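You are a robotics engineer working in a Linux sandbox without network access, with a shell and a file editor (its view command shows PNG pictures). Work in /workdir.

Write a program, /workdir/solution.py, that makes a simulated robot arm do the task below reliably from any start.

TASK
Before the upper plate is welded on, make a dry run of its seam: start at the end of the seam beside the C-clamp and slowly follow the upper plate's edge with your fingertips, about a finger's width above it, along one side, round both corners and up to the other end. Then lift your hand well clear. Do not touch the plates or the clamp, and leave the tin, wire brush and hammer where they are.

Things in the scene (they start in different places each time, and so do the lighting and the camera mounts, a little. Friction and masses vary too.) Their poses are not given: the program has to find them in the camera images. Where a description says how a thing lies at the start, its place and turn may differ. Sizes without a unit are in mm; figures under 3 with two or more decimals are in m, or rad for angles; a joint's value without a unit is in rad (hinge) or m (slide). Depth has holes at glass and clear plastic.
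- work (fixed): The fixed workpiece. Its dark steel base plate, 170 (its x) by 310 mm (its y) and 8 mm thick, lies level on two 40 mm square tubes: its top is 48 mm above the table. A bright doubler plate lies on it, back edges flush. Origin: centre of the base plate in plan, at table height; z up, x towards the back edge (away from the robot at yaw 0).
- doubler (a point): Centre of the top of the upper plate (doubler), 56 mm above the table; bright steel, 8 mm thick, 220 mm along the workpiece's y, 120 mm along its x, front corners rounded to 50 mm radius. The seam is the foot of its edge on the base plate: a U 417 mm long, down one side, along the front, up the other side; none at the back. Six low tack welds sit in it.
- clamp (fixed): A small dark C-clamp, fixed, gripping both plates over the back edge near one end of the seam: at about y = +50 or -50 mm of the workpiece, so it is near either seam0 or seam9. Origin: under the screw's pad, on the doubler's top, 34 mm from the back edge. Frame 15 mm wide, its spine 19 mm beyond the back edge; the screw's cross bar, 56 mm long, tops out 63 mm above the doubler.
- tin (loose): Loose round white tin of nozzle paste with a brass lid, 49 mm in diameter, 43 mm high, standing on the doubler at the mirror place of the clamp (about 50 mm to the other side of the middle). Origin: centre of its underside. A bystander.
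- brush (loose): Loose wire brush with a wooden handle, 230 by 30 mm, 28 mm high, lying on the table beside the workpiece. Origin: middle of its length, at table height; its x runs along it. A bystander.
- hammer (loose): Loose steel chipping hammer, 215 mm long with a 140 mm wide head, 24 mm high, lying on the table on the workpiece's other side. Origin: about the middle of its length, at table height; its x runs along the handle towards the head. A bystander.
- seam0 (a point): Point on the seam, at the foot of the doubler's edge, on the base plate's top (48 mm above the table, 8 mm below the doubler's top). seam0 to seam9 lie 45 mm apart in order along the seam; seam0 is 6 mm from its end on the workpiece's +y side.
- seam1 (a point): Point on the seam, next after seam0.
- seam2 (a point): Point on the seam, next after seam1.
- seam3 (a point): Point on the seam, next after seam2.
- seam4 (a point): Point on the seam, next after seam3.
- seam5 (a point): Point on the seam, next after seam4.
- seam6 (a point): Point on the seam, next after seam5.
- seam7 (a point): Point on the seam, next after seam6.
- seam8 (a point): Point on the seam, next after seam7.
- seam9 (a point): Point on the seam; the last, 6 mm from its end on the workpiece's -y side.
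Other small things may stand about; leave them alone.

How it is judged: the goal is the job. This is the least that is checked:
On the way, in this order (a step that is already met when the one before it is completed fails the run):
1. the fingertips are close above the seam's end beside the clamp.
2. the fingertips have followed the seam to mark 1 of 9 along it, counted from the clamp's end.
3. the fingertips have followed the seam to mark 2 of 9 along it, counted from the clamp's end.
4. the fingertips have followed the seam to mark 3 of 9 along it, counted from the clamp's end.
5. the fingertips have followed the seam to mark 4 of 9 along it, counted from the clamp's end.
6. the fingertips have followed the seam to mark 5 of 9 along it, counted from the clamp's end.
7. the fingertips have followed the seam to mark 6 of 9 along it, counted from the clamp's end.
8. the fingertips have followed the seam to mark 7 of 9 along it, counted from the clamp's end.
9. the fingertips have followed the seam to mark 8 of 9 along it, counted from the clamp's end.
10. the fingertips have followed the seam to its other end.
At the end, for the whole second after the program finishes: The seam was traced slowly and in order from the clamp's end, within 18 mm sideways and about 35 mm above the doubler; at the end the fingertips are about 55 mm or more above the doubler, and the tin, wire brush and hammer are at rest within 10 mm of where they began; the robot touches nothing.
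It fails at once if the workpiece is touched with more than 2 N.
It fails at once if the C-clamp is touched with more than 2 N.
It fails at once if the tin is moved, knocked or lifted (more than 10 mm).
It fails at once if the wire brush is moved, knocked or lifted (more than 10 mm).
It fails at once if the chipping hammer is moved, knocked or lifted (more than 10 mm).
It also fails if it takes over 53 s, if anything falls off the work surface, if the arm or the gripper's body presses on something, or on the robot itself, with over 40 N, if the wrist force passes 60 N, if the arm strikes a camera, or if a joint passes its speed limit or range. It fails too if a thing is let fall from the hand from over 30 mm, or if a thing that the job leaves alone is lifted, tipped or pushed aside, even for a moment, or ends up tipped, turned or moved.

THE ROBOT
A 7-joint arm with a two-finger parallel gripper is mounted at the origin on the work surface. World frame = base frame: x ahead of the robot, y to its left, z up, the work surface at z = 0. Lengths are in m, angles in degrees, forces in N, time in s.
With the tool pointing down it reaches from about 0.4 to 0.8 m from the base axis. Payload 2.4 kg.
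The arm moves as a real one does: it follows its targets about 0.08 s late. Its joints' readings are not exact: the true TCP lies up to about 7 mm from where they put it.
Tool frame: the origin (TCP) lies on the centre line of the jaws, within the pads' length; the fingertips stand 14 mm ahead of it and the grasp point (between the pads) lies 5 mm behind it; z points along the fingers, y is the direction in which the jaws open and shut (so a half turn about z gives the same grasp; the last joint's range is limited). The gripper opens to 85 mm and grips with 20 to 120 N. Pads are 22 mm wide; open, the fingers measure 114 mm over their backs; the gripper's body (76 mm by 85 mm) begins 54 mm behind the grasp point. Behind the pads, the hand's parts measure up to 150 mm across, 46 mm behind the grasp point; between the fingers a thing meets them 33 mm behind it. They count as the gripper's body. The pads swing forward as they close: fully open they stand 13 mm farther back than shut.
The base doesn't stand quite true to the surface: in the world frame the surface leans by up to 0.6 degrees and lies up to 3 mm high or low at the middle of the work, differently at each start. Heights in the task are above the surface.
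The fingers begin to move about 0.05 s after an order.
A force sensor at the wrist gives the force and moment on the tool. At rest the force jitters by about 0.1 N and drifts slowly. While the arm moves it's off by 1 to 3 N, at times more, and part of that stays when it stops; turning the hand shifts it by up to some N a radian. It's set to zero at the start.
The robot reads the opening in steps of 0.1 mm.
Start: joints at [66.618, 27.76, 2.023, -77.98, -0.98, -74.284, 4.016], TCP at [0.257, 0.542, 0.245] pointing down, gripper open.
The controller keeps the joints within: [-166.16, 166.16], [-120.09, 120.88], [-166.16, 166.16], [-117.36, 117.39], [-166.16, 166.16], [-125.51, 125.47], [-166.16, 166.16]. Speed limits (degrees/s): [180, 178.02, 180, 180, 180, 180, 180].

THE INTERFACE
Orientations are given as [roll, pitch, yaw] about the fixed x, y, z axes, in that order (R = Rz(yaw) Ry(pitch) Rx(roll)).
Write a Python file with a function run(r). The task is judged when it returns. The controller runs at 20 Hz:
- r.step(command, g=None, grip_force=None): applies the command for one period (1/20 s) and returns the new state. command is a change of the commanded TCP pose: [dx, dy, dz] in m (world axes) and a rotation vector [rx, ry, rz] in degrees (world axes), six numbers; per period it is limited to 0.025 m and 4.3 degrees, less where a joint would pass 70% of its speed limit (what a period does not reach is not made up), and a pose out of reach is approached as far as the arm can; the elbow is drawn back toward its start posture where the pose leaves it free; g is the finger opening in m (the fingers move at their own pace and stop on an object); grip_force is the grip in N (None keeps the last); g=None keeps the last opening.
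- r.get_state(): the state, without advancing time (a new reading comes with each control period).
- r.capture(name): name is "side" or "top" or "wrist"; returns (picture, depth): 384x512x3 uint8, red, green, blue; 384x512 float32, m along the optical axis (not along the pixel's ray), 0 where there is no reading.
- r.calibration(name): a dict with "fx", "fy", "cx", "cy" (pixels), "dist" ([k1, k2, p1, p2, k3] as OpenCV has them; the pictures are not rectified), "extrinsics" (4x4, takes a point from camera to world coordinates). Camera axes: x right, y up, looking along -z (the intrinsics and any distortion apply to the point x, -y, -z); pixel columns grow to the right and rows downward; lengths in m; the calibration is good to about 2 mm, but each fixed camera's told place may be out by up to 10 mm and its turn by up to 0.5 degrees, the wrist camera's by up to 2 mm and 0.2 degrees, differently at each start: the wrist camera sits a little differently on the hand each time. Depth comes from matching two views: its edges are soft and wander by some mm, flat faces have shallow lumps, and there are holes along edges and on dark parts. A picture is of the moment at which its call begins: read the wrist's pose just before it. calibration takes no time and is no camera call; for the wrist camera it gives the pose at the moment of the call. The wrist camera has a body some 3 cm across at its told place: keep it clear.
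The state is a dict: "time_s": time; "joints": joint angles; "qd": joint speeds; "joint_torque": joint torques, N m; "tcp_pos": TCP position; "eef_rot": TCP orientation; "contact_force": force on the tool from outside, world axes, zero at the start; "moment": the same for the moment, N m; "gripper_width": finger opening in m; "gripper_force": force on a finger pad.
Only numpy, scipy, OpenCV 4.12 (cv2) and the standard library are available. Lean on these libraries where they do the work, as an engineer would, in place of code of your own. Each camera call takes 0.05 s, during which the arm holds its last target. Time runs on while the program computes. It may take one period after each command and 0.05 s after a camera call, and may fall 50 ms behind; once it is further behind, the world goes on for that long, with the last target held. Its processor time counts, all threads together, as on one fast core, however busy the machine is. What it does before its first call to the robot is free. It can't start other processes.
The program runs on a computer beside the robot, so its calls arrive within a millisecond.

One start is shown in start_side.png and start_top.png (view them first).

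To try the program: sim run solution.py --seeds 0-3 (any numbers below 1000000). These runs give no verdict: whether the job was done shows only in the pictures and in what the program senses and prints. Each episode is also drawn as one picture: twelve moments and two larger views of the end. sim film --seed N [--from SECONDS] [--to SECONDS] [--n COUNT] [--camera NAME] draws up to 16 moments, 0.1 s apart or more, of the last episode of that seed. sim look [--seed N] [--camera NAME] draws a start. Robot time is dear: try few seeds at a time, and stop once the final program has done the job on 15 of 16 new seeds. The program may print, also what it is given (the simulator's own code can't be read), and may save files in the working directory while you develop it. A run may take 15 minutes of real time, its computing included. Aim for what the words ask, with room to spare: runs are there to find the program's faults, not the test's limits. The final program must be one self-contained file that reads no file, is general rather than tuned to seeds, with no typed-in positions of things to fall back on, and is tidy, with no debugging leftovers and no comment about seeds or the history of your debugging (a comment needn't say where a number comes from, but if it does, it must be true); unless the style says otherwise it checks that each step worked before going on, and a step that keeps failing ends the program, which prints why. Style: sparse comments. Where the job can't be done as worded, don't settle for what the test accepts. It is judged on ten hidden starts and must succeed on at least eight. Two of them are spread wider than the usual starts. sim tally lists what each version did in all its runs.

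View /workdir/start_side.png

View /workdir/start_top.png

```bash
cd /workdir; ls -la; sim --help; sim run --help; sim look --help; python -V; nproc
```

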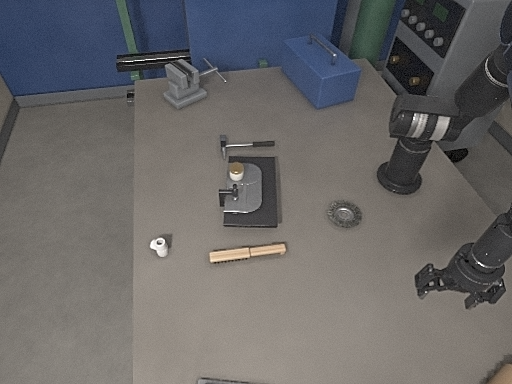

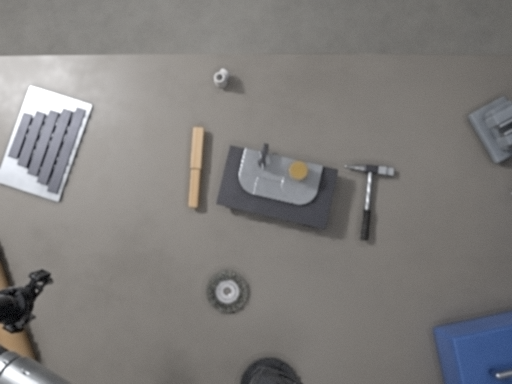

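```text
total 512
drwxr-xr-x  3 agent agent   4096 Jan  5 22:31 .
drwxr-xr-x 23 root  root    4096 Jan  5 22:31 ..
drwxr-xr-x  2 agent agent   4096 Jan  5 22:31 pics
-rw-r--r--  1 agent agent 286701 Jan  1  1970 start_side.png
-rw-r--r--  1 agent agent 222330 Jan  1  1970 start_top.png
usage: sim [-h] {run,look,film,tally} ...

positional arguments:
  {run,look,film,tally}

options:
  -h, --help            show this help message and exit
usage: sim run [-h] [--seeds SEEDS] [--film] program

positional arguments:
  program

options:
  -h, --help     show this help message and exit
  --seeds SEEDS
  --film
usage: sim look [-h] [--seed SEED] [--camera CAMERA]

options:
  -h, --help       show this help message and exit
  --seed SEED
  --camera CAMERA
Python 3.13.15
4
```

```bash
cd /workdir; mkdir -p data; cat > probe.py <<'E'
import numpy as np, pickle, time
def run(r):
    np.set_printoptions(precision=4,suppress=True)
    d={}
    print(r.get_state())
    for n in ['top','side','wrist']:
        c=r.calibration(n); d[n]=(r.capture(n),c); print(n,c)
    pickle.dump(d,open('data/p%d.pkl'%time.time_ns(),'wb'))
E
sim run probe.py --seeds 0; ls data pics; for s in 1 2 3 4 5 6; do sim look --seed $s --camera top; done
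```

```text
seed 0: ran (1.45 s)
  peaks (forces smoothed over 0.04 s; joint_speed as a share of its limit): {'wrist_N': 0.03, 'joint_speed': 0.0}
  printed:
    {'time_s': 0.0, 'joints': array([ 66.6179,  27.8185,   2.0268, -77.9826,  -0.9745, -74.2842,
             4.0166]), 'qd': array([-0.135 , -0.057 , -0.1314, -0.0137,  0.0751,  0.2995, -0.0079]), 'joint_torque': array([ -0.0908, -35.1817,  -1.6078,  16.6048,  -0.6361,  -0.0015,
             0.0281]), 'tcp_pos': array([0.2564, 0.5424, 0.2446]), 'eef_rot': array([-179.9968,    0.0686,   64.6941]), 'contact_force': array([0., 0., 0.]), 'moment': array([-0.0041, -0.0026, -0.0061]), 'gripper_force': 0.0, 'gripper_width': 0.085384}
    top {'fx': 510.5653231704103, 'fy': 510.5653231704103, 'cx': 259.6134370893701, 'cy': 188.13194465606853, 'dist': array([-0.0531,  0.    ,  0.    ,  0.    ,  0.    ]), 'extrinsics': array([[-0.0102,  0.9923, -0.1233,  0.3941],
           [-0.9999, -0.0107, -0.0033,  0.001 ],
           [-0.0046,  0.1232,  0.9924,  1.4527],
           [ 0.    ,  0.    ,  0.    ,  1.    ]])}
    side {'fx': 355.40639894416387, 'fy': 355.40639894416387, 'cx': 252.21760295367565, 'cy': 191.28808448796156, 'dist': array([-0.0051,  0.    ,  0.    ,  0.    ,  0.    ]), 'extrinsics': array([[-0.9741, -0.1567,  0.163 ,  0.7502],
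           [ 0.2253, -0.7355,  0.639 ,  0.7355],
           [ 0.0198,  0.6592,  0.7517,  0.9188],
           [ 0.    ,  0.    ,  0.    ,  1.    ]])}
    wrist {'fx': 283.87797517451247, 'fy': 283.87797517451247, 'cx': 258.72838056248963, 'cy': 192.6894954680466, 'dist': array([0.0159, 0.    , 0.    , 0.    , 0.    ]), 'extrinsics': array([[ 0.9044,  0.4097,  0.119 ,  0.2892],
           [-0.4266,  0.8693,  0.2498,  0.6039],
           [-0.0011, -0.2766,  0.961 ,  0.3711],
           [ 0.    ,  0.    ,  0.    ,  1.    ]])}
1 run
data:
p1799188517648007061.pkl

pics:
picture: /workdir/pics/look_1.png
picture: /workdir/pics/look_2.png
picture: /workdir/pics/look_3.png
picture: /workdir/pics/look_4.png
picture: /workdir/pics/look_5.png
picture: /workdir/pics/look_6.png
```

```bash
cd /workdir; cat > v.py <<'E'
import cv2,numpy as np,pickle,glob
ims=[cv2.imread(f'pics/look_{s}.png') for s in range(1,7)]
print(ims[0].shape)
cv2.imwrite('a.png',np.vstack([np.hstack(ims[:3]),np.hstack(ims[3:])]))
d=pickle.load(open(glob.glob('data/p*')[0],'rb'))
rows=[]
for n,((im,dep),c) in d.items():
    K=np.array([[c['fx'],0,c['cx']],[0,c['fy'],c['cy']],[0,0,1]])
    uv=np.stack(np.meshgrid(np.arange(512.),np.arange(384.)),-1).reshape(-1,1,2)
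    xy=cv2.undistortPoints(uv,K,c['dist']).reshape(384,512,2)
    P=np.dstack([xy[...,0]*dep,-xy[...,1]*dep,-dep])@c['extrinsics'][:3,:3].T+c['extrinsics'][:3,3]
    h=cv2.applyColorMap(np.clip((P[...,2]+.02)/.12*255,0,255).astype('u1'),cv2.COLORMAP_TURBO);h[dep==0]=0
    rows.append(np.vstack([im[...,::-1],h]))
cv2.imwrite('b.png',np.hstack(rows))
E
python v.py
```

View /workdir/a.png

View /workdir/b.png

```text
(384, 512, 3)
```

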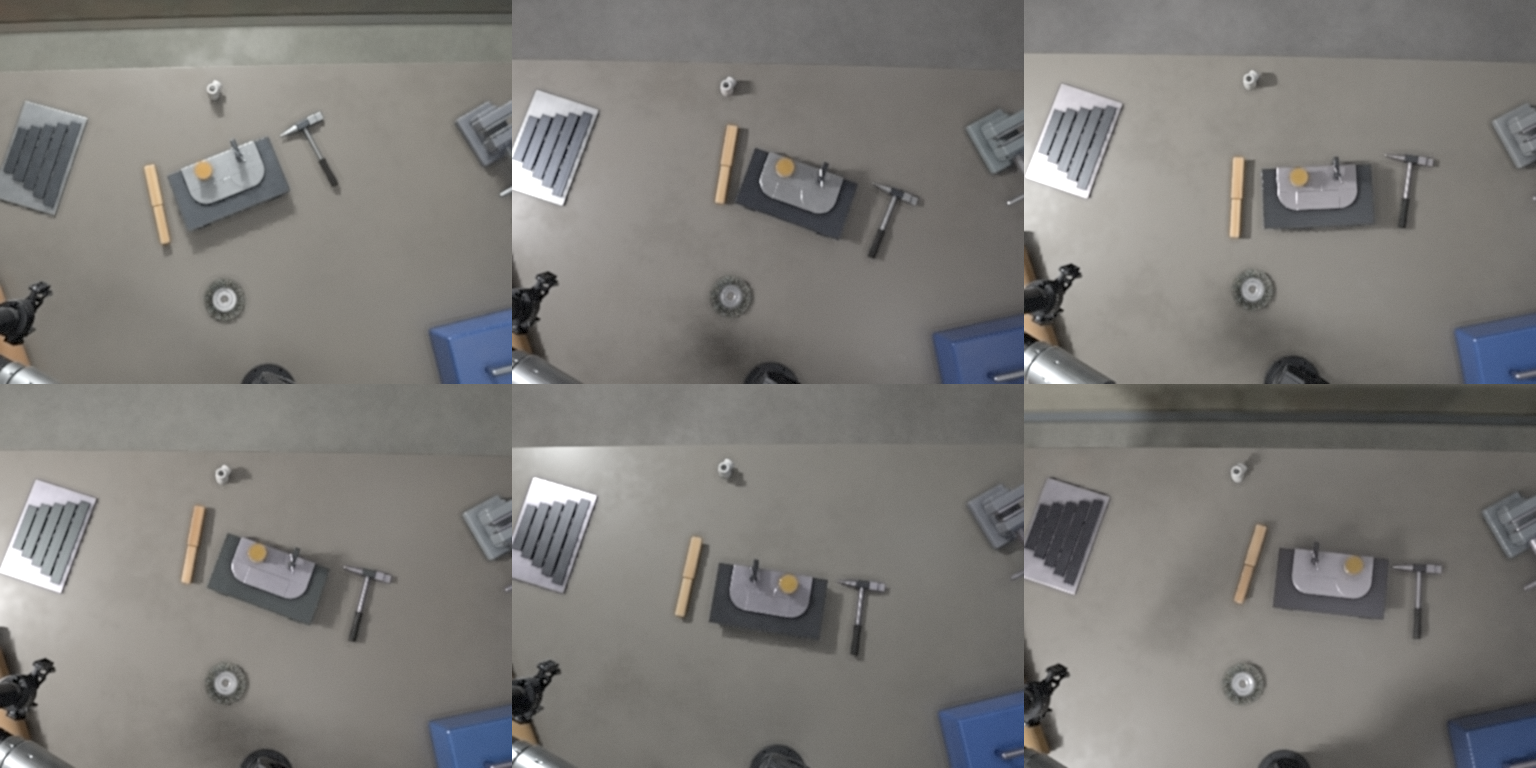

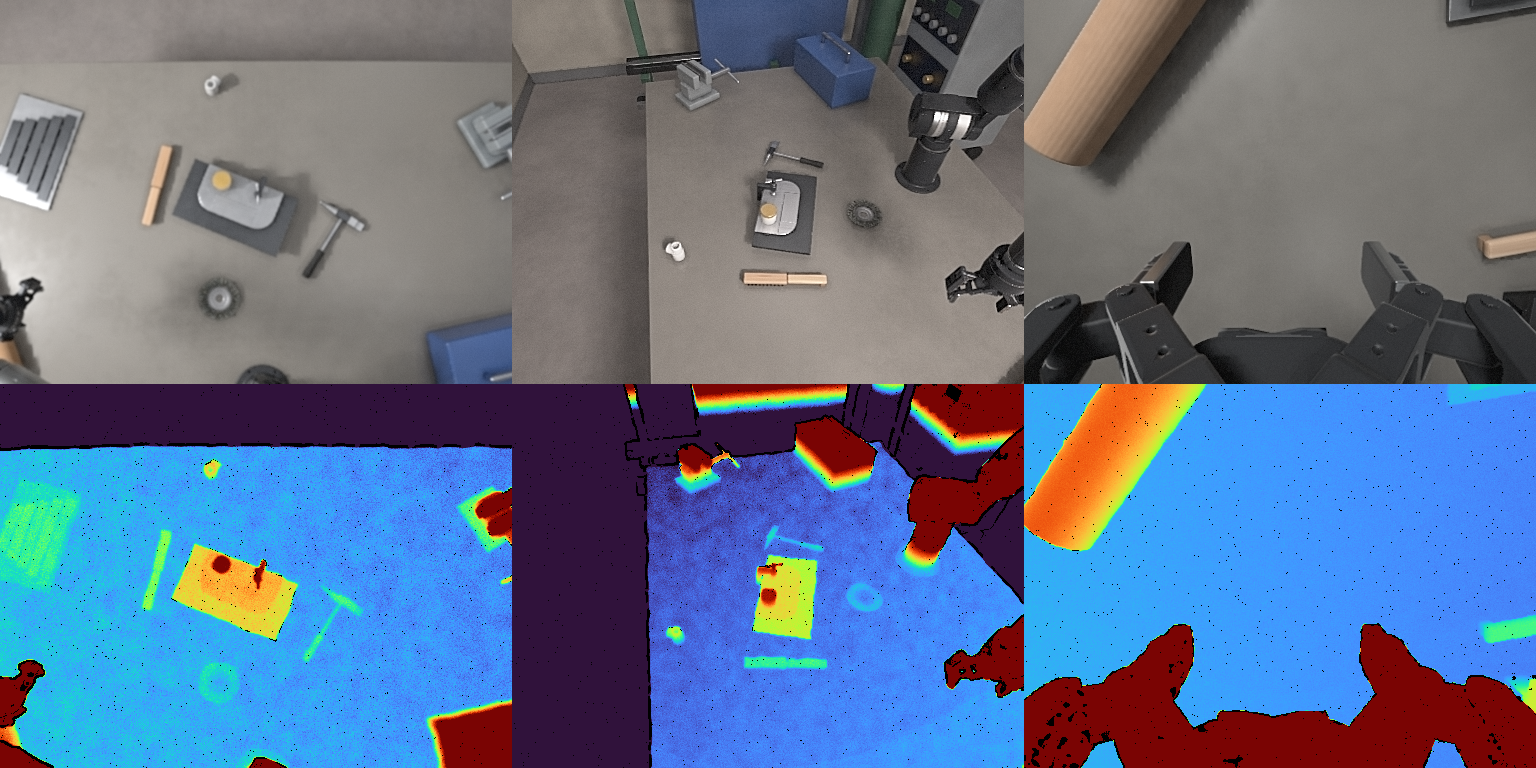

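```bash
cd /workdir; cat > solution.py <<'E'
"""Dry run of the doubler's weld seam, from the clamp's end, with shut fingertips."""
import cv2
import numpy as np
from scipy.ndimage import gaussian_filter1d, map_coordinates
from scipy.optimize import least_squares
from scipy.spatial.transform import Rotation

DT = 0.05

# The plate frame has the workpiece's axes and its origin at the centre of the doubler's top.
HALF_X, HALF_Y, RADIUS, THICKNESS = 0.060, 0.110, 0.050, 0.008
BASE_HALF_X, BASE_HALF_Y, BASE_TOP = 0.085, 0.155, 0.048
BASE_X = HALF_X - BASE_HALF_X
CLAMP_X, CLAMP_Y = HALF_X - 0.034, 0.050
TIN_HEIGHT, TIN_RADIUS = 0.043, 0.0245
SIDE, ARC, HALF_FRONT = 2 * HALF_X - RADIUS, np.pi / 2 * RADIUS, HALF_Y - RADIUS
HALF_SEAM = SIDE + ARC + HALF_FRONT

TIP_AHEAD = 0.014
TRACE_HEIGHT, HOVER_HEIGHT, CLEAR_HEIGHT = 0.017, 0.085, 0.150
SURVEY_DISTANCES = (0.35, 0.39, 0.33)
TRACE_SPEED = 0.016
CONTACT_FORCE = 8.0


class StepFailed(Exception):
    pass


def apply(frame, points):
    return np.asarray(points) @ frame[:3, :3].T + frame[:3, 3]


def planar_frame(x, y, yaw, z=0.0):
    frame = np.eye(4)
    frame[:3, :3] = Rotation.from_euler("z", yaw).as_matrix()
    frame[:3, 3] = x, y, z
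    return frame


def fit_plane(points, scale):
    """Frame whose xy plane is a robust fit to nearly level points."""
    design = np.c_[points[:, :2], np.ones(len(points))]
    a, b, c = least_squares(lambda p: design @ p - points[:, 2], [0, 0, np.median(points[:, 2])],
                            jac=lambda p: design.copy(), loss="cauchy", f_scale=scale).x
    frame = planar_frame(0, 0, 0, c)
    frame[:3, :3] = Rotation.from_rotvec([b, -a, 0]).as_matrix()
    return frame


def edge(s):
    """Points and outward normals of the doubler's edge, s from its middle towards +y."""
    s = np.atleast_1d(s)
    along = np.abs(s)
    angle = np.clip(along - HALF_FRONT, 0, ARC) / RADIUS
    x = -HALF_X + RADIUS * (1 - np.cos(angle)) + np.maximum(along - HALF_FRONT - ARC, 0)
    y = np.minimum(along, HALF_FRONT) + RADIUS * np.sin(angle)
    zero = np.zeros(len(s))
    return np.c_[x, np.sign(s) * y, zero], np.c_[-np.cos(angle), np.sign(s) * np.sin(angle), zero]


def grid(xs, ys, z):
    x, y = np.meshgrid(xs, ys)
    return np.dstack([x, y, np.full(x.shape, z)])


class View:
    def __init__(self, r, name):
        cal = r.calibration(name)
        picture, self.depth = r.capture(name)
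        self.grey = cv2.cvtColor(picture, cv2.COLOR_RGB2GRAY).astype(float)
        self.matrix = np.array([[cal["fx"], 0, cal["cx"]], [0, cal["fy"], cal["cy"]], [0, 0, 1]])
        self.dist = np.asarray(cal["dist"], float)
        self.pose = np.asarray(cal["extrinsics"]) @ np.diag([1.0, -1, -1, 1])

    def pixels(self, frame, points):
        local = apply(np.linalg.inv(self.pose) @ frame, points.reshape(-1, 3))
        return cv2.projectPoints(local, np.zeros(3), np.zeros(3), self.matrix, self.dist)[0][:, 0]

    def brightness(self, frame, points):
        uv = self.pixels(frame, points)
        return map_coordinates(self.grey, uv.T[::-1], order=1, cval=np.nan).reshape(points.shape[:-1])

    def surface(self, frame, points):
        """Where the sight lines through the points meet a surface; NaN without a reading."""
        uv = self.pixels(frame, points)
        depth = map_coordinates(self.depth, uv.T[::-1], order=0).reshape(points.shape[:-1])
        to_camera = np.linalg.inv(self.pose) @ frame
        rays = apply(to_camera, points)
        stretch = np.where(depth > 0, depth, np.nan) / rays[..., 2]
        return apply(np.linalg.inv(to_camera), rays * stretch[..., None])


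def find_plate(view):
    """Rough plate frame, from matching the base plate's outline in a height map."""
    cell = 0.005
    cells = grid(np.arange(0.15, 1.0, cell), np.arange(-0.6, 0.6, cell), BASE_TOP)
    seen = view.surface(np.eye(4), cells[::4, ::4]).reshape(-1, 3)
    seen = seen[np.abs(seen[:, 2]) < 0.035]
    if len(seen) < 300:
        raise StepFailed("the table is not in view")
    table = fit_plane(seen, 0.003)
    height = view.surface(table, cells)[..., 2]
    raised = ((height > BASE_TOP - 0.013) & (height < BASE_TOP + 0.08)).astype(np.float32)

    span = np.arange(-40, 41) * cell
    patch = grid(span, span, 0)
    matches = []
    for yaw in np.radians(np.arange(-90, 90, 3)):
        x, y, _ = np.moveaxis(np.abs(apply(planar_frame(0, 0, -yaw), patch)), -1, 0)
        outside = np.maximum(x - BASE_HALF_X, y - BASE_HALF_Y)
        body, rim = outside <= 0, (outside > 0) & (outside < 0.02)
        template = (body / body.sum() - rim / rim.sum()).astype(np.float32)
        scores = cv2.filter2D(raised, -1, template, borderType=cv2.BORDER_CONSTANT)
        _, score, _, (col, row) = cv2.minMaxLoc(scores)
        matches.append((score, *cells[row, col, :2], yaw))
    score, x, y, yaw = max(matches)
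    if score < 0.65:
        raise StepFailed(f"nothing matches the base plate (best score {score:.2f})")

    # The tin and the clamp stand on the back half.
    local = apply(np.linalg.inv(planar_frame(x, y, yaw)), cells[height > BASE_TOP + 0.03])
    tall = local[(np.abs(local[:, 0]) < BASE_HALF_X) & (np.abs(local[:, 1]) < HALF_Y)]
    if len(tall) < 20:
        raise StepFailed("no tin or clamp stands on the plate")
    if np.median(tall[:, 0]) < 0:
        yaw += np.pi
    return table @ planar_frame(x, y, yaw, BASE_TOP + THICKNESS) @ planar_frame(-BASE_X, 0, 0)


class Arm:
    def __init__(self, r):
        self.r = r
        self.state = r.get_state()
        self.target, self.target_rot = self.pose()
        self.force_baseline = None

    def pose(self):
        return (np.array(self.state["tcp_pos"]),
                Rotation.from_euler("xyz", self.state["eef_rot"], degrees=True))

    def command(self, pos, rot, opening=None):
        turn = (rot * self.target_rot.inv()).as_rotvec(degrees=True)
        self.state = self.r.step(np.r_[pos - self.target, turn], g=opening)
        self.target, self.target_rot = pos, rot

    def glide(self, pos, rot, speed):
        start, start_rot = self.target, self.target_rot
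        turn = (rot * start_rot.inv()).as_rotvec()
        duration = max(np.linalg.norm(pos - start) / speed, np.linalg.norm(turn) / 0.7) + 0.2
        for t in np.linspace(0, 1, int(duration / DT) + 1)[1:]:
            u = (1 - np.cos(np.pi * t)) / 2
            self.command(start + u * (pos - start), Rotation.from_rotvec(u * turn) * start_rot)

    def hold(self, seconds):
        for _ in range(round(seconds / DT)):
            self.command(self.target, self.target_rot)

    def move(self, pos, rot, speed, tolerance=0.0015):
        for _ in range(4):
            self.glide(pos, rot, speed)
            self.hold(0.3)
            actual, actual_rot = self.pose()
            miss = np.linalg.norm(pos - actual)
            if miss < tolerance and (rot * actual_rot.inv()).magnitude() < np.radians(1):
                return
            self.target, self.target_rot = actual, actual_rot
        raise StepFailed(f"the arm stops {miss * 1000:.0f} mm from {np.round(pos, 3)}")
E
cat > probe.py <<'E'
import pickle,time
exec(open('/workdir/solution.py').read())
def run(r):
    np.set_printoptions(precision=4,suppress=True)
    arm=Arm(r); V=[]
    v=View(r,'top'); plate=find_plate(v); V.append((v.__dict__,arm.state)); print(plate, r.get_state()['time_s'])
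    yaw=np.arctan2(plate[1,0],plate[0,0])
    rot=Rotation.from_euler('xyz',[np.pi,0,yaw+np.pi/2])
    def snap():
        V.append((View(r,'wrist').__dict__,arm.state)); print(arm.state['time_s'],arm.pose()[0]-arm.target,arm.state['joints'],arm.state['contact_force'],arm.state['gripper_width'])
    arm.move(apply(plate,[0,-0.05,0.225]),rot,0.22); snap()
    arm.command(arm.target,rot,0.0)
    for p in ([0.06,0.11,0.11],[0,0,0.11],[0.06,-0.11,0.11]):
        arm.move(apply(plate,p),rot,0.15); snap()
    pickle.dump((plate,V),open('data/q%d.pkl'%time.time_ns(),'wb'))
E
cat solution.py > p2.py; grep -v '^exec' probe.py >> p2.py; sim run p2.py --seeds 0-1
cat > v.py <<'E'
import cv2,numpy as np,pickle,glob
rows=[]
for f in sorted(glob.glob('data/q*')):
    plate,V=pickle.load(open(f,'rb'))
    rows.append(np.hstack([cv2.cvtColor(v['grey'].astype('u1'),cv2.COLOR_GRAY2BGR) for v,s in V[1:]]))
    hs=[]
    for v,s in V[1:]:
        uv=np.stack(np.meshgrid(np.arange(512.),np.arange(384.)),-1).reshape(-1,1,2)
        xy=cv2.undistortPoints(uv,v['matrix'],v['dist']).reshape(384,512,2);dep=v['depth']
        T=np.linalg.inv(plate)@v['pose']
        P=np.dstack([xy[...,0]*dep,xy[...,1]*dep,dep])@T[:3,:3].T+T[:3,3]
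        h=cv2.applyColorMap(np.clip((P[...,2]+.02)/.09*255,0,255).astype('u1'),cv2.COLORMAP_TURBO);h[dep==0]=0;hs.append(h)
    rows.append(np.hstack(hs))
cv2.imwrite('b.png',np.vstack(rows))
E
python v.py
```

View /workdir/b.png

```text
seed 0: ran (9.32 s, 0.12 s of it while the program computed)
  peaks (forces smoothed over 0.04 s; joint_speed as a share of its limit): {'wrist_N': 0.6, 'joint_speed': 0.23}
  printed:
    [[ 0.9336  0.3584  0.0021  0.5385]
     [-0.3584  0.9336 -0.0076  0.0656]
     [-0.0047  0.0063  1.      0.0623]
     [ 0.      0.      0.      1.    ]] 0.175
    3.325 [0.0007 0.0007 0.0007] [ 14.0841  19.1482 -11.0528 -85.3228   3.7957 -75.8308 -66.3346] [-0.0451  0.0663 -0.0236] 0.085384
    5.275 [0.0005 0.0008 0.0007] [ 16.289   37.7991  -0.4426 -72.5977   0.3295 -69.5235 -53.1967] [-0.1923 -0.1368 -0.0009] 0.0
    6.625 [ 0.0003 -0.0006  0.0011] [ 13.1475  25.4577  -3.6993 -92.9      1.8478 -61.6068 -59.9838] [-0.2311  0.1443  0.1144] 0.0
    7.975 [0.0004 0.0007 0.0001] [  0.2316  27.5226  -3.8739 -90.0626   2.1329 -62.4878 -73.2007] [-0.2205  0.1078 -0.0362] 0.0
seed 1: ran (9.32 s, 0.12 s of it while the program computed)
  peaks (forces smoothed over 0.04 s; joint_speed as a share of its limit): {'wrist_N': 0.73, 'joint_speed': 0.33}
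  printed:
    [[ 0.9335 -0.3583  0.0114  0.5989]
     [ 0.3584  0.9335 -0.0075  0.1286]
     [-0.0079  0.011   0.9999  0.0507]
     [ 0.      0.      0.      1.    ]] 0.1667
    3.3167 [ 0.0001  0.0006 -0.    ] [  10.0514   30.3629    0.8408  -69.7251   -0.4148  -79.9004 -100.1913] [ 0.4242  0.9377 -0.0078] 0.085384
    5.2667 [ 0.     -0.     -0.0001] [ 22.7871  39.4758   4.0826 -71.1451  -2.7771 -69.4817 -84.044 ] [0.4463 0.8707 0.1428] 0.0
    6.6167 [ 0.0002 -0.0006  0.0001] [ 14.3004  33.484    1.3032 -81.6276  -0.7965 -64.8762 -95.1809] [ 0.4374  0.829  -0.0063] 0.0
    7.9667 [ 0.0003  0.     -0.0003] [   4.2579   43.7103    4.4973  -64.0181   -3.2395  -72.383  -102.5018] [0.6429 0.7733 0.0779] 0.0
seed 0 drawn, picture: /workdir/pics/film_3_0.png
seed 1 drawn, picture: /workdir/pics/film_3_1.png
2 run
```

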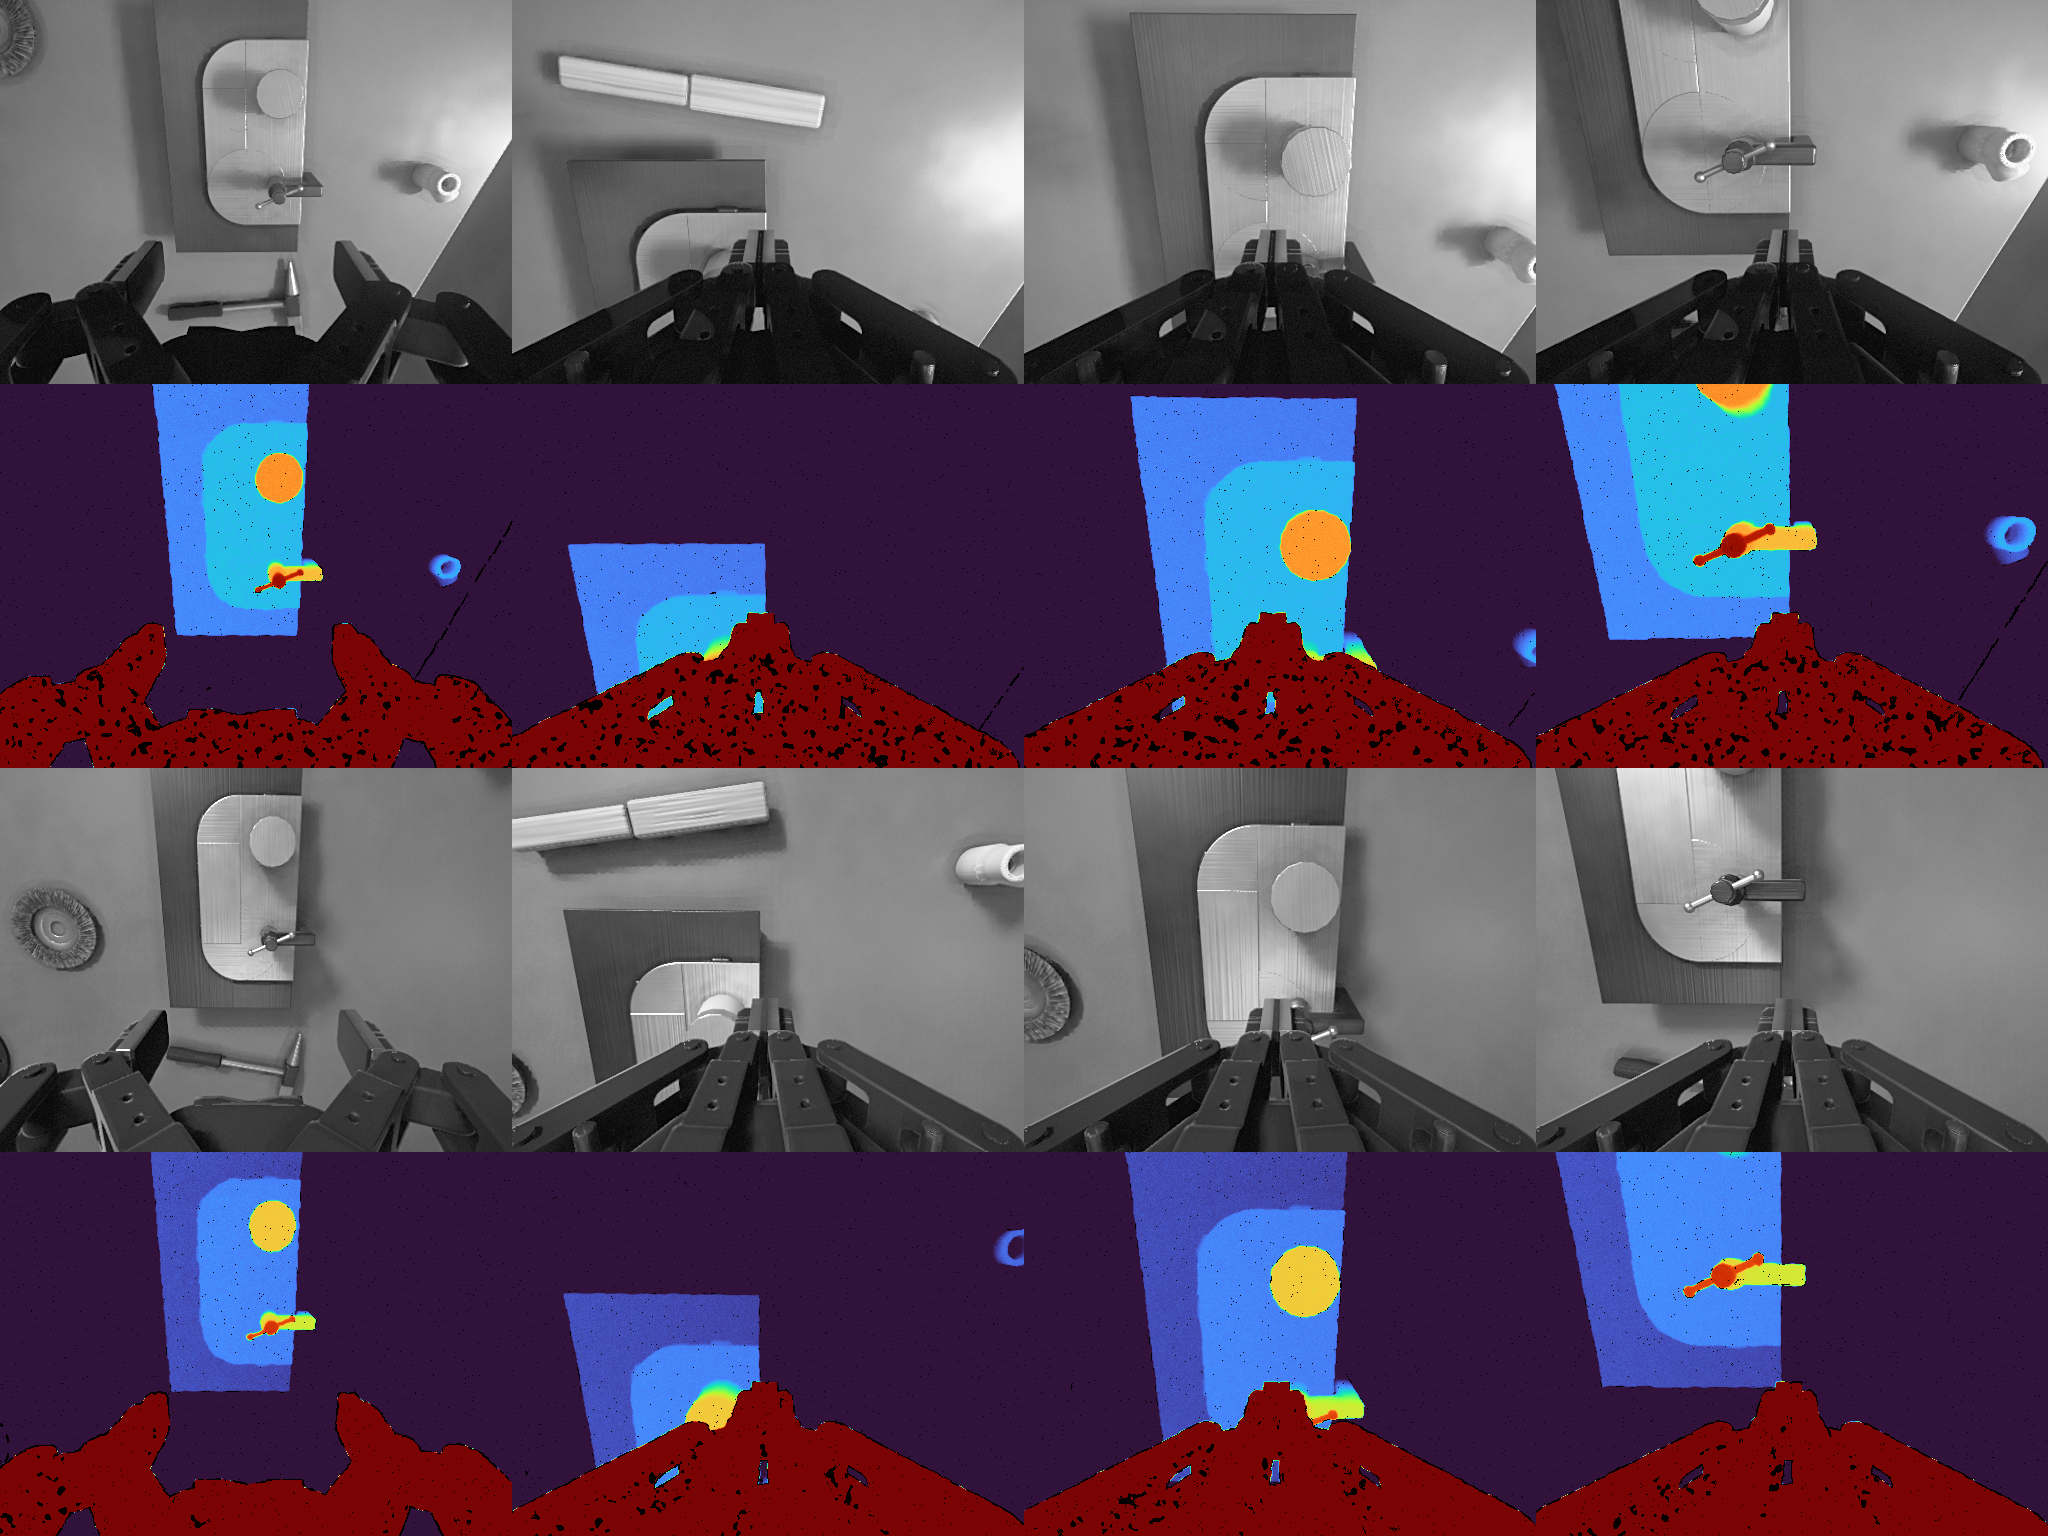

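```bash
cd /workdir; python - <<'E'
s=open('solution.py').read()
s=s.replace('''from scipy.ndimage import gaussian_filter1d, map_coordinates''','from scipy.ndimage import map_coordinates')
s=s.replace('''        picture, self.depth = r.capture(name)
        self.grey = cv2.cvtColor(picture, cv2.COLOR_RGB2GRAY).astype(float)
''','''        self.depth = r.capture(name)[1]
''')
a=s.index('    def pixels'); b=s.index('def find_plate')
s=s[:a]+'''    def surface(self, frame, points):
        """Where the sight lines through a frame's points meet a surface; NaN without a reading."""
        to_camera = np.linalg.inv(self.pose) @ frame
        rays = apply(to_camera, points.reshape(-1, 3))
        uv = cv2.projectPoints(rays, np.zeros(3), np.zeros(3), self.matrix, self.dist)[0][:, 0]
        depth = map_coordinates(self.depth, uv.T[::-1], order=0)
        stretch = np.where(depth > 0, depth, np.nan) / rays[:, 2]
        return apply(np.linalg.inv(to_camera), rays * stretch[:, None]).reshape(points.shape)


'''+s[b:]
s=s.replace('''TRACE_HEIGHT, HOVER_HEIGHT, CLEAR_HEIGHT = 0.017, 0.085, 0.150
SURVEY_DISTANCES = (0.35, 0.39, 0.33)
''','''TRACE_HEIGHT, HOVER_HEIGHT, CLEAR_HEIGHT = 0.016, 0.095, 0.150
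CAMERA_SPOTS = [(0, 0.040, 0.32), (0, 0.035, 0.37), (-0.01, 0.040, 0.33)]
''')
s=s.replace('''        self.force_baseline = None
''','')
s=s.replace('''class Arm:''','''def level_plate(view, plate):
    """Move the plate frame onto the measured tops of both plates."""
    xs, ys = np.linspace(-0.1, 0.05, 40), np.linspace(-0.145, 0.145, 70)
    seen = view.surface(plate, grid(xs, ys, 0)).reshape(-1, 3)
    seen = seen[np.abs(seen[:, 2] + THICKNESS / 2) < 0.03]
    corner = np.c_[RADIUS - HALF_X - seen[:, 0], np.abs(seen[:, 1]) - HALF_FRONT]
    outside = np.linalg.norm(np.maximum(corner, 0), axis=1) - RADIUS
    seen[outside > 0, 2] += THICKNESS
    seen = seen[np.abs(outside) > 0.01]
    if len(seen) < 100:
        raise StepFailed("too little of the plates is in view")
    return plate @ fit_plane(seen, 0.001)


def measure_plate(view, plate):
    """Exact plate frame, from fitting the doubler's outline to the step in the depth."""
    points, normals = edge(np.linspace(-1, 1, 100) * (HALF_SEAM - 0.008))
    for reach in (0.028, 0.015, 0.010):
        plate = level_plate(view, plate)
        offsets = np.linspace(-reach, reach, 57)
        height = view.surface(plate, points[:, None] + offsets[:, None] * normals[:, None])[..., 2]
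        upper = np.abs(height) < THICKNESS / 2
        lower = np.abs(height + THICKNESS) < THICKNESS / 2
        crossed = (upper.sum(axis=1) > 4) & (lower.sum(axis=1) > 4)
        if crossed.mean() < 0.5:
            raise StepFailed("the doubler's edge is not in view")
        last_upper = np.cumsum(upper.astype(int) - lower, axis=1).argmax(axis=1)
        found = (offsets[last_upper] + (offsets[1] - offsets[0]) / 2)[crossed]
        design = np.c_[normals[:, :2], np.cross(points, normals)[:, 2]][crossed]
        fit = least_squares(lambda p: design @ p - found, np.zeros(3), loss="soft_l1", f_scale=0.001)
        plate = plate @ planar_frame(*fit.x)
    share = np.sum(np.abs(fit.fun) < 0.004) / len(points)
    if share < 0.75:
        raise StepFailed(f"only {share:.0%} of the doubler's edge fits its outline")
    if plate[2, 2] < np.cos(np.radians(3)):
        raise StepFailed("the measured plate is not level")
    return plate


def clamp_side(view, plate):
    """Sign of the clamp's y: the tin's lid fills a disc at its height, the clamp does not."""
    span = np.linspace(-0.04, 0.04, 41)
    lid, peak = {}, {}
    for side in (1, -1):
        height = view.surface(plate, grid(CLAMP_X + span, side * CLAMP_Y + span, TIN_HEIGHT))[..., 2]
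        area = np.sum(np.abs(height - TIN_HEIGHT) < 0.005) * (span[1] - span[0]) ** 2
        lid[side] = area / (np.pi * TIN_RADIUS ** 2)
        peak[side] = np.percentile(np.nan_to_num(height), 99)
    side = min(lid, key=lid.get)
    if lid[-side] - lid[side] < 0.25 or peak[side] < peak[-side]:
        raise StepFailed("cannot tell the clamp from the tin")
    return side


class Arm:''')
s+='''
    def shut(self):
        for _ in range(60):
            self.command(self.target, self.target_rot, opening=0.0)
            if self.state["gripper_width"] < 0.001:
                return
        raise StepFailed("the fingers do not shut")


def above(plate, points, height):
    """TCP positions that put the fingertips at a height above points of the plate."""
    return apply(plate, points + [0, 0, height + TIP_AHEAD])


def hand_rotation(plate):
    """Pointing down, jaws along the plate's x: the hand's slim side passes the clamp and tin."""
    yaw = np.arctan2(plate[1, 1], plate[0, 1]) % np.pi
    return Rotation.from_euler("xyz", [np.pi, 0, yaw])


def locate(r):
    for name in ("top", "side", "top", "side"):
        try:
            return find_plate(View(r, name))
        except StepFailed as error:
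            print(f"{name} camera: {error}")
    raise StepFailed("the workpiece was not found")


def survey(r, arm, rough):
    pos, rot = arm.pose()
    mount = rot.inv().apply(np.asarray(r.calibration("wrist")["extrinsics"])[:3, 3] - pos)
    rot = hand_rotation(rough)
    for spot in CAMERA_SPOTS:
        arm.move(apply(rough, spot) - rot.apply(mount), rot, 0.2, tolerance=0.005)
        view = View(r, "wrist")
        try:
            plate = measure_plate(view, rough)
            return plate, clamp_side(view, plate)
        except StepFailed as error:
            print(f"wrist camera: {error}")
    raise StepFailed("the seam could not be measured")


def trace(arm, plate, side):
    ramp = np.linspace(0, 1, 10)
    cruise = np.ones(int(2 * HALF_SEAM / (TRACE_SPEED * DT)) - len(ramp))
    progress = np.cumsum(np.r_[ramp, cruise, ramp[::-1]])
    seam = edge(side * HALF_SEAM * (1 - 2 * progress / progress[-1]))[0]
    path, rot = above(plate, seam, TRACE_HEIGHT), hand_rotation(plate)

    arm.move(above(plate, seam[0], HOVER_HEIGHT), rot, 0.1)
    free_force = np.array(arm.state["contact_force"])
    arm.move(path[0], rot, 0.04)
    for pos in path:
        arm.command(pos, rot)
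        if np.linalg.norm(arm.state["contact_force"] - free_force) > CONTACT_FORCE:
            raise StepFailed("the hand met something")
        if np.linalg.norm(arm.pose()[0] - pos) > 0.007:
            raise StepFailed("the arm does not keep to the seam")
    arm.hold(0.5)


def lift(arm, plate):
    pos = arm.target.copy()
    pos[2] = max(pos[2], plate[2, 3] + CLEAR_HEIGHT + TIP_AHEAD)
    arm.move(pos, arm.target_rot, 0.07, tolerance=0.01)


def run(r):
    arm = Arm(r)
    try:
        plate, side = survey(r, arm, locate(r))
        arm.shut()
        try:
            trace(arm, plate, side)
        finally:
            lift(arm, plate)
        print("Seam traced from the clamp's end; the hand is clear.")
    except StepFailed as error:
        print(f"Stopped: {error}.")
'''
open('solution.py','w').write(s)
E
cat > chk.py <<'E'
from solution import *
import pickle,glob
from scipy.ndimage import gaussian_filter1d
np.set_printoptions(precision=2,suppress=True,linewidth=150)
def mk(d):
    v=View.__new__(View); v.__dict__=d; return v
def pix(v,fr,p):
    return cv2.projectPoints(apply(np.linalg.inv(v.pose)@fr,p.reshape(-1,3)),np.zeros(3),np.zeros(3),v.matrix,v.dist)[0][:,0]
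def greyfit(v,pl):
    p,n=edge(np.linspace(-1,1,100)*(HALF_SEAM-.008));o=np.linspace(-.008,.008,81)
    g=map_coordinates(v.grey,pix(v,pl,p[:,None]+o[:,None]*n[:,None]).T[::-1],order=1).reshape(100,81)
    f=o[gaussian_filter1d(g,4,axis=1,order=1).argmin(1)]
    D=np.c_[n[:,:2],np.cross(p,n)[:,2],(p*n).sum(1)]
    return least_squares(lambda x:D@x-f,np.zeros(4),loss='cauchy',f_scale=.0005).x*[1e3,1e3,57.3,100]
if __name__=='__main__':
  for f in sorted(glob.glob('data/q*')):
    rough,V=pickle.load(open(f,'rb'));V=[mk(v) for v,s in V]
    pl=measure_plate(V[1],rough);print('corr',(np.linalg.inv(rough)@pl)[:3,3]*1e3,'tilt',pl[:2,2]*57.3,clamp_side(V[1],pl),'grey x y yaw scale%',greyfit(V[1],pl))
    for v in V[2:]:
        d=np.linalg.inv(pl)@level_plate(v,pl);print(d[2,3]*1e3,d[:2,2]*57.3)
    rng=np.random.default_rng(0);E=[]
    for i in range(60):
        try:E.append((np.linalg.inv(pl)@measure_plate(V[1],pl@planar_frame(*rng.uniform(-1,1,4)*[.025,.025,.08,.018])))[:3,3]*1e3)
        except StepFailed as e:print(e)
    print(np.abs(E).max(0))
  d=pickle.load(open(glob.glob('data/p*')[0],'rb'))
  class R:
    calibration=lambda s,n:d[n][1]
    capture=lambda s,n:d[n][0]
  for n in('top','side'):print(find_plate(View(R(),n))[:3]*[1,1,1,1e3])
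E
python chk.py
```

```text
corr [ -0.7  -16.04   2.9 ] tilt [ 0.86 -0.17] -1 grey x y yaw scale% [ 0.31 -0.3  -0.12 -0.46]
-0.7012431189725304 [0.15 0.12]
-0.5554130704093219 [0.08 0.05]
0.2076342537700518 [ 0.01 -0.03]
[0.07 0.06 0.03]
corr [-8.91 -0.09 -5.  ] tilt [ 0.61 -0.64] -1 grey x y yaw scale% [ 0.2   0.13  0.06 -0.27]
0.041225245186002346 [0.01 0.15]
-0.26955925211995246 [-0.03  0.06]
0.5661389934056502 [-0.1 -0.1]
[0.09 0.16 0.03]
[[  0.93   0.36   0.   538.46]
 [ -0.36   0.93  -0.01  65.62]
 [ -0.     0.01   1.    62.28]]
[[  0.93   0.36   0.01 528.75]
 [ -0.36   0.93  -0.01  65.51]
 [ -0.01   0.01   1.    51.83]]
```

```bash
cd /workdir; python - <<'E'
s=open('solution.py').read()
s=s.replace("CAMERA_SPOTS = [(0, 0.040, 0.32), (0, 0.035, 0.37), (-0.01, 0.040, 0.33)]\n","")
s=s.replace("CONTACT_FORCE = 8.0\n","""CONTACT_FORCE = 8.0
# Wrist camera places to try, from the doubler's centre, in tool axes.
CAMERA_SPOTS = [(0.04, 0, -0.32), (0.035, 0, -0.37), (0.04, -0.01, -0.33)]
""")
s=s.replace("apply(rough, spot) - rot.apply(mount)","rough[:3, 3] + rot.apply(spot - mount)")
s=s.replace("""self.pose()

    def pose""","""self.pose()
        self.free_force = None

    def pose""")
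s=s.replace("""        self.target, self.target_rot = pos, rot
""","""        self.target, self.target_rot = pos, rot
        if self.free_force is not None:
            if np.linalg.norm(self.state["contact_force"] - self.free_force) > CONTACT_FORCE:
                raise StepFailed("the hand met something")
""")
s=s.replace("""    free_force = np.array""","""    arm.free_force = np.array""")
s=s.replace("""        if np.linalg.norm(arm.state["contact_force"] - free_force) > CONTACT_FORCE:
            raise StepFailed("the hand met something")
""","")
s=s.replace("""def lift(arm, plate):
""","""def lift(arm, plate):
    arm.free_force = None
""")
open('solution.py','w').write(s)
E
cat > wrap.py <<'E'

import pickle,time
_run,_trace=run,trace
L={'views':[],'log':[]}
def trace(arm,plate,side):
    L['plate']=plate;L['side']=side;print('side',side,'pos',plate[:3,3].round(3),'t',arm.state['time_s']);_trace(arm,plate,side)
class Spy:
    def __init__(s,r):s.r=r;s.n=0
    def __getattr__(s,k):return getattr(s.r,k)
    def step(s,*a,**k):
        st=s.r.step(*a,**k);L['log'].append(st)
        if 'plate' in L and st['tcp_pos'][2]<L['plate'][2,3]+.033:
            if s.n%76==5:
                c=s.r.calibration('wrist');L['views'].append((st,c,s.r.capture('wrist')))
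            s.n+=1
        return st
def run(r):
    _run(Spy(r));pickle.dump(L,open('data/w%d.pkl'%time.time_ns(),'wb'))
E
cat solution.py wrap.py > p2.py; sim run p2.py --seeds 4-6
cat > chk2.py <<'E'
from chk import *
rows=[]
for f in sorted(glob.glob('data/w*')):
    L=pickle.load(open(f,'rb'));pl=L['plate'];ims=[];print(f,L['side'])
    for st,c,cap in L['views']:
        class R:
            calibration=lambda s,n:c
            capture=lambda s,n:cap
        v=View(R(),'w');T=np.eye(4);T[:3,:3]=Rotation.from_euler('xyz',st['eef_rot'],degrees=True).as_matrix();T[:3,3]=st['tcp_pos']
        tip=apply(T,[0,0,.014])
        try:p2=level_plate(v,pl)
        except StepFailed as e:print(e);p2=pl
        t=apply(np.linalg.inv(p2),tip)
        s=v.surface(T,grid(np.linspace(-.02,0,40),np.linspace(-.005,.005,10),.014)).reshape(-1,3);s=s[(s[:,2]<.022)]
        print(st['time_s'],t*1e3,'seen tip z',np.percentile(s[:,2],98)*1e3)
        im=cap[0][...,::-1].copy();im=cv2.resize(im,None,fx=2,fy=2)
        for u in pix(v,pl,edge(np.linspace(-1,1,70)*HALF_SEAM)[0]):cv2.circle(im,tuple((u*2+1).astype(int).tolist()),2,(0,255,0),-1)
        cv2.circle(im,tuple((pix(v,p2,t*[1,1,0])[0]*2+1).astype(int).tolist()),4,(0,0,255),-1)
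        ims.append(cv2.resize(im[200:680,220:820],(450,360)))
    ims=(ims+[ims[0]*0]*8)[:8];rows+= [np.hstack(ims[:4]),np.hstack(ims[4:])]
cv2.imwrite('b.png',np.vstack(rows[:4]))
E
python chk2.py
```

View /workdir/b.png

```text
seed 4: ran (40.0 s, 0.15 s of it while the program computed)
  peaks (forces smoothed over 0.04 s; joint_speed as a share of its limit): {'wrist_N': 0.42, 'joint_speed': 0.22}
  printed:
    side -1 pos [0.577 0.001 0.054] t 4.6
    Seam traced from the clamp's end; the hand is clear.
seed 5: ran (40.23 s, 0.12 s of it while the program computed)
  peaks (forces smoothed over 0.04 s; joint_speed as a share of its limit): {'wrist_N': 0.41, 'joint_speed': 0.25}
  printed:
    side 1 pos [0.5   0.022 0.051] t 4.375
    Seam traced from the clamp's end; the hand is clear.
seed 6: ran (41.08 s, 0.08 s of it while the program computed)
  peaks (forces smoothed over 0.04 s; joint_speed as a share of its limit): {'wrist_N': 0.38, 'joint_speed': 0.26}
  printed:
    side 1 pos [ 0.567 -0.122  0.057] t 5.1333
    Seam traced from the clamp's end; the hand is clear.
seed 4 drawn, picture: /workdir/pics/film_6_4.png
seed 5 drawn, picture: /workdir/pics/film_6_5.png
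seed 6 drawn, picture: /workdir/pics/film_6_6.png
3 run
data/w1799188729070572532.pkl -1
8.6 [  60.2  -109.91   16.37] seen tip z -8.351971050750445
12.45 [   8.46 -109.93   16.45] seen tip z -8.130792239877959
16.3 [-47.42 -92.84  16.75] seen tip z -8.44900095947298
20.15 [-59.77 -35.05  16.92] seen tip z -8.675396578254635
24.0 [-59.79  25.79  17.19] seen tip z -8.731146613072351
27.85 [-52.86  85.36  17.39] seen tip z -8.302783633328772
31.7 [ -0.89 110.06  17.25] seen tip z -8.354967639103583
35.55 [ 59.23 109.99  16.79] seen tip z -8.547927613283129
data/w1799188729165949021.pkl 1
9.7333 [ 60.25 109.93  17.23] seen tip z -8.036089164032784
13.5833 [  7.67 109.93  17.43] seen tip z -8.185924046016567
17.4333 [-47.89  92.24  17.56] seen tip z -7.798566563366319
21.2833 [-59.71  34.22  17.37] seen tip z -7.852481644814479
25.1333 [-59.7  -26.6   17.11] seen tip z -8.297223979182471
28.9833 [-52.39 -86.11  16.71] seen tip z -8.007670004001618
32.8333 [   0.   -110.03   16.38] seen tip z -8.128774401957488
36.6833 [  59.66 -110.03   16.01] seen tip z -7.99847953185327
data/w1799188730703976430.pkl 1
8.925 [ 60.25 110.23  17.4 ] seen tip z -10.887669291568294
12.775 [  6.9  110.15  17.55] seen tip z -10.799891091737075
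16.625 [-48.45  91.97  17.84] seen tip z -10.4473144781503
20.475 [-59.74  33.65  17.5 ] seen tip z -10.576512286070436
24.325 [-59.74 -27.17  17.24] seen tip z -10.731060215832706
28.175 [-51.98 -86.53  17.  ] seen tip z -10.565454768706694
32.025 [   0.77 -109.77   16.77] seen tip z -10.479154769784794
35.875 [  59.9  -109.76   16.56] seen tip z -10.707643336812648
```

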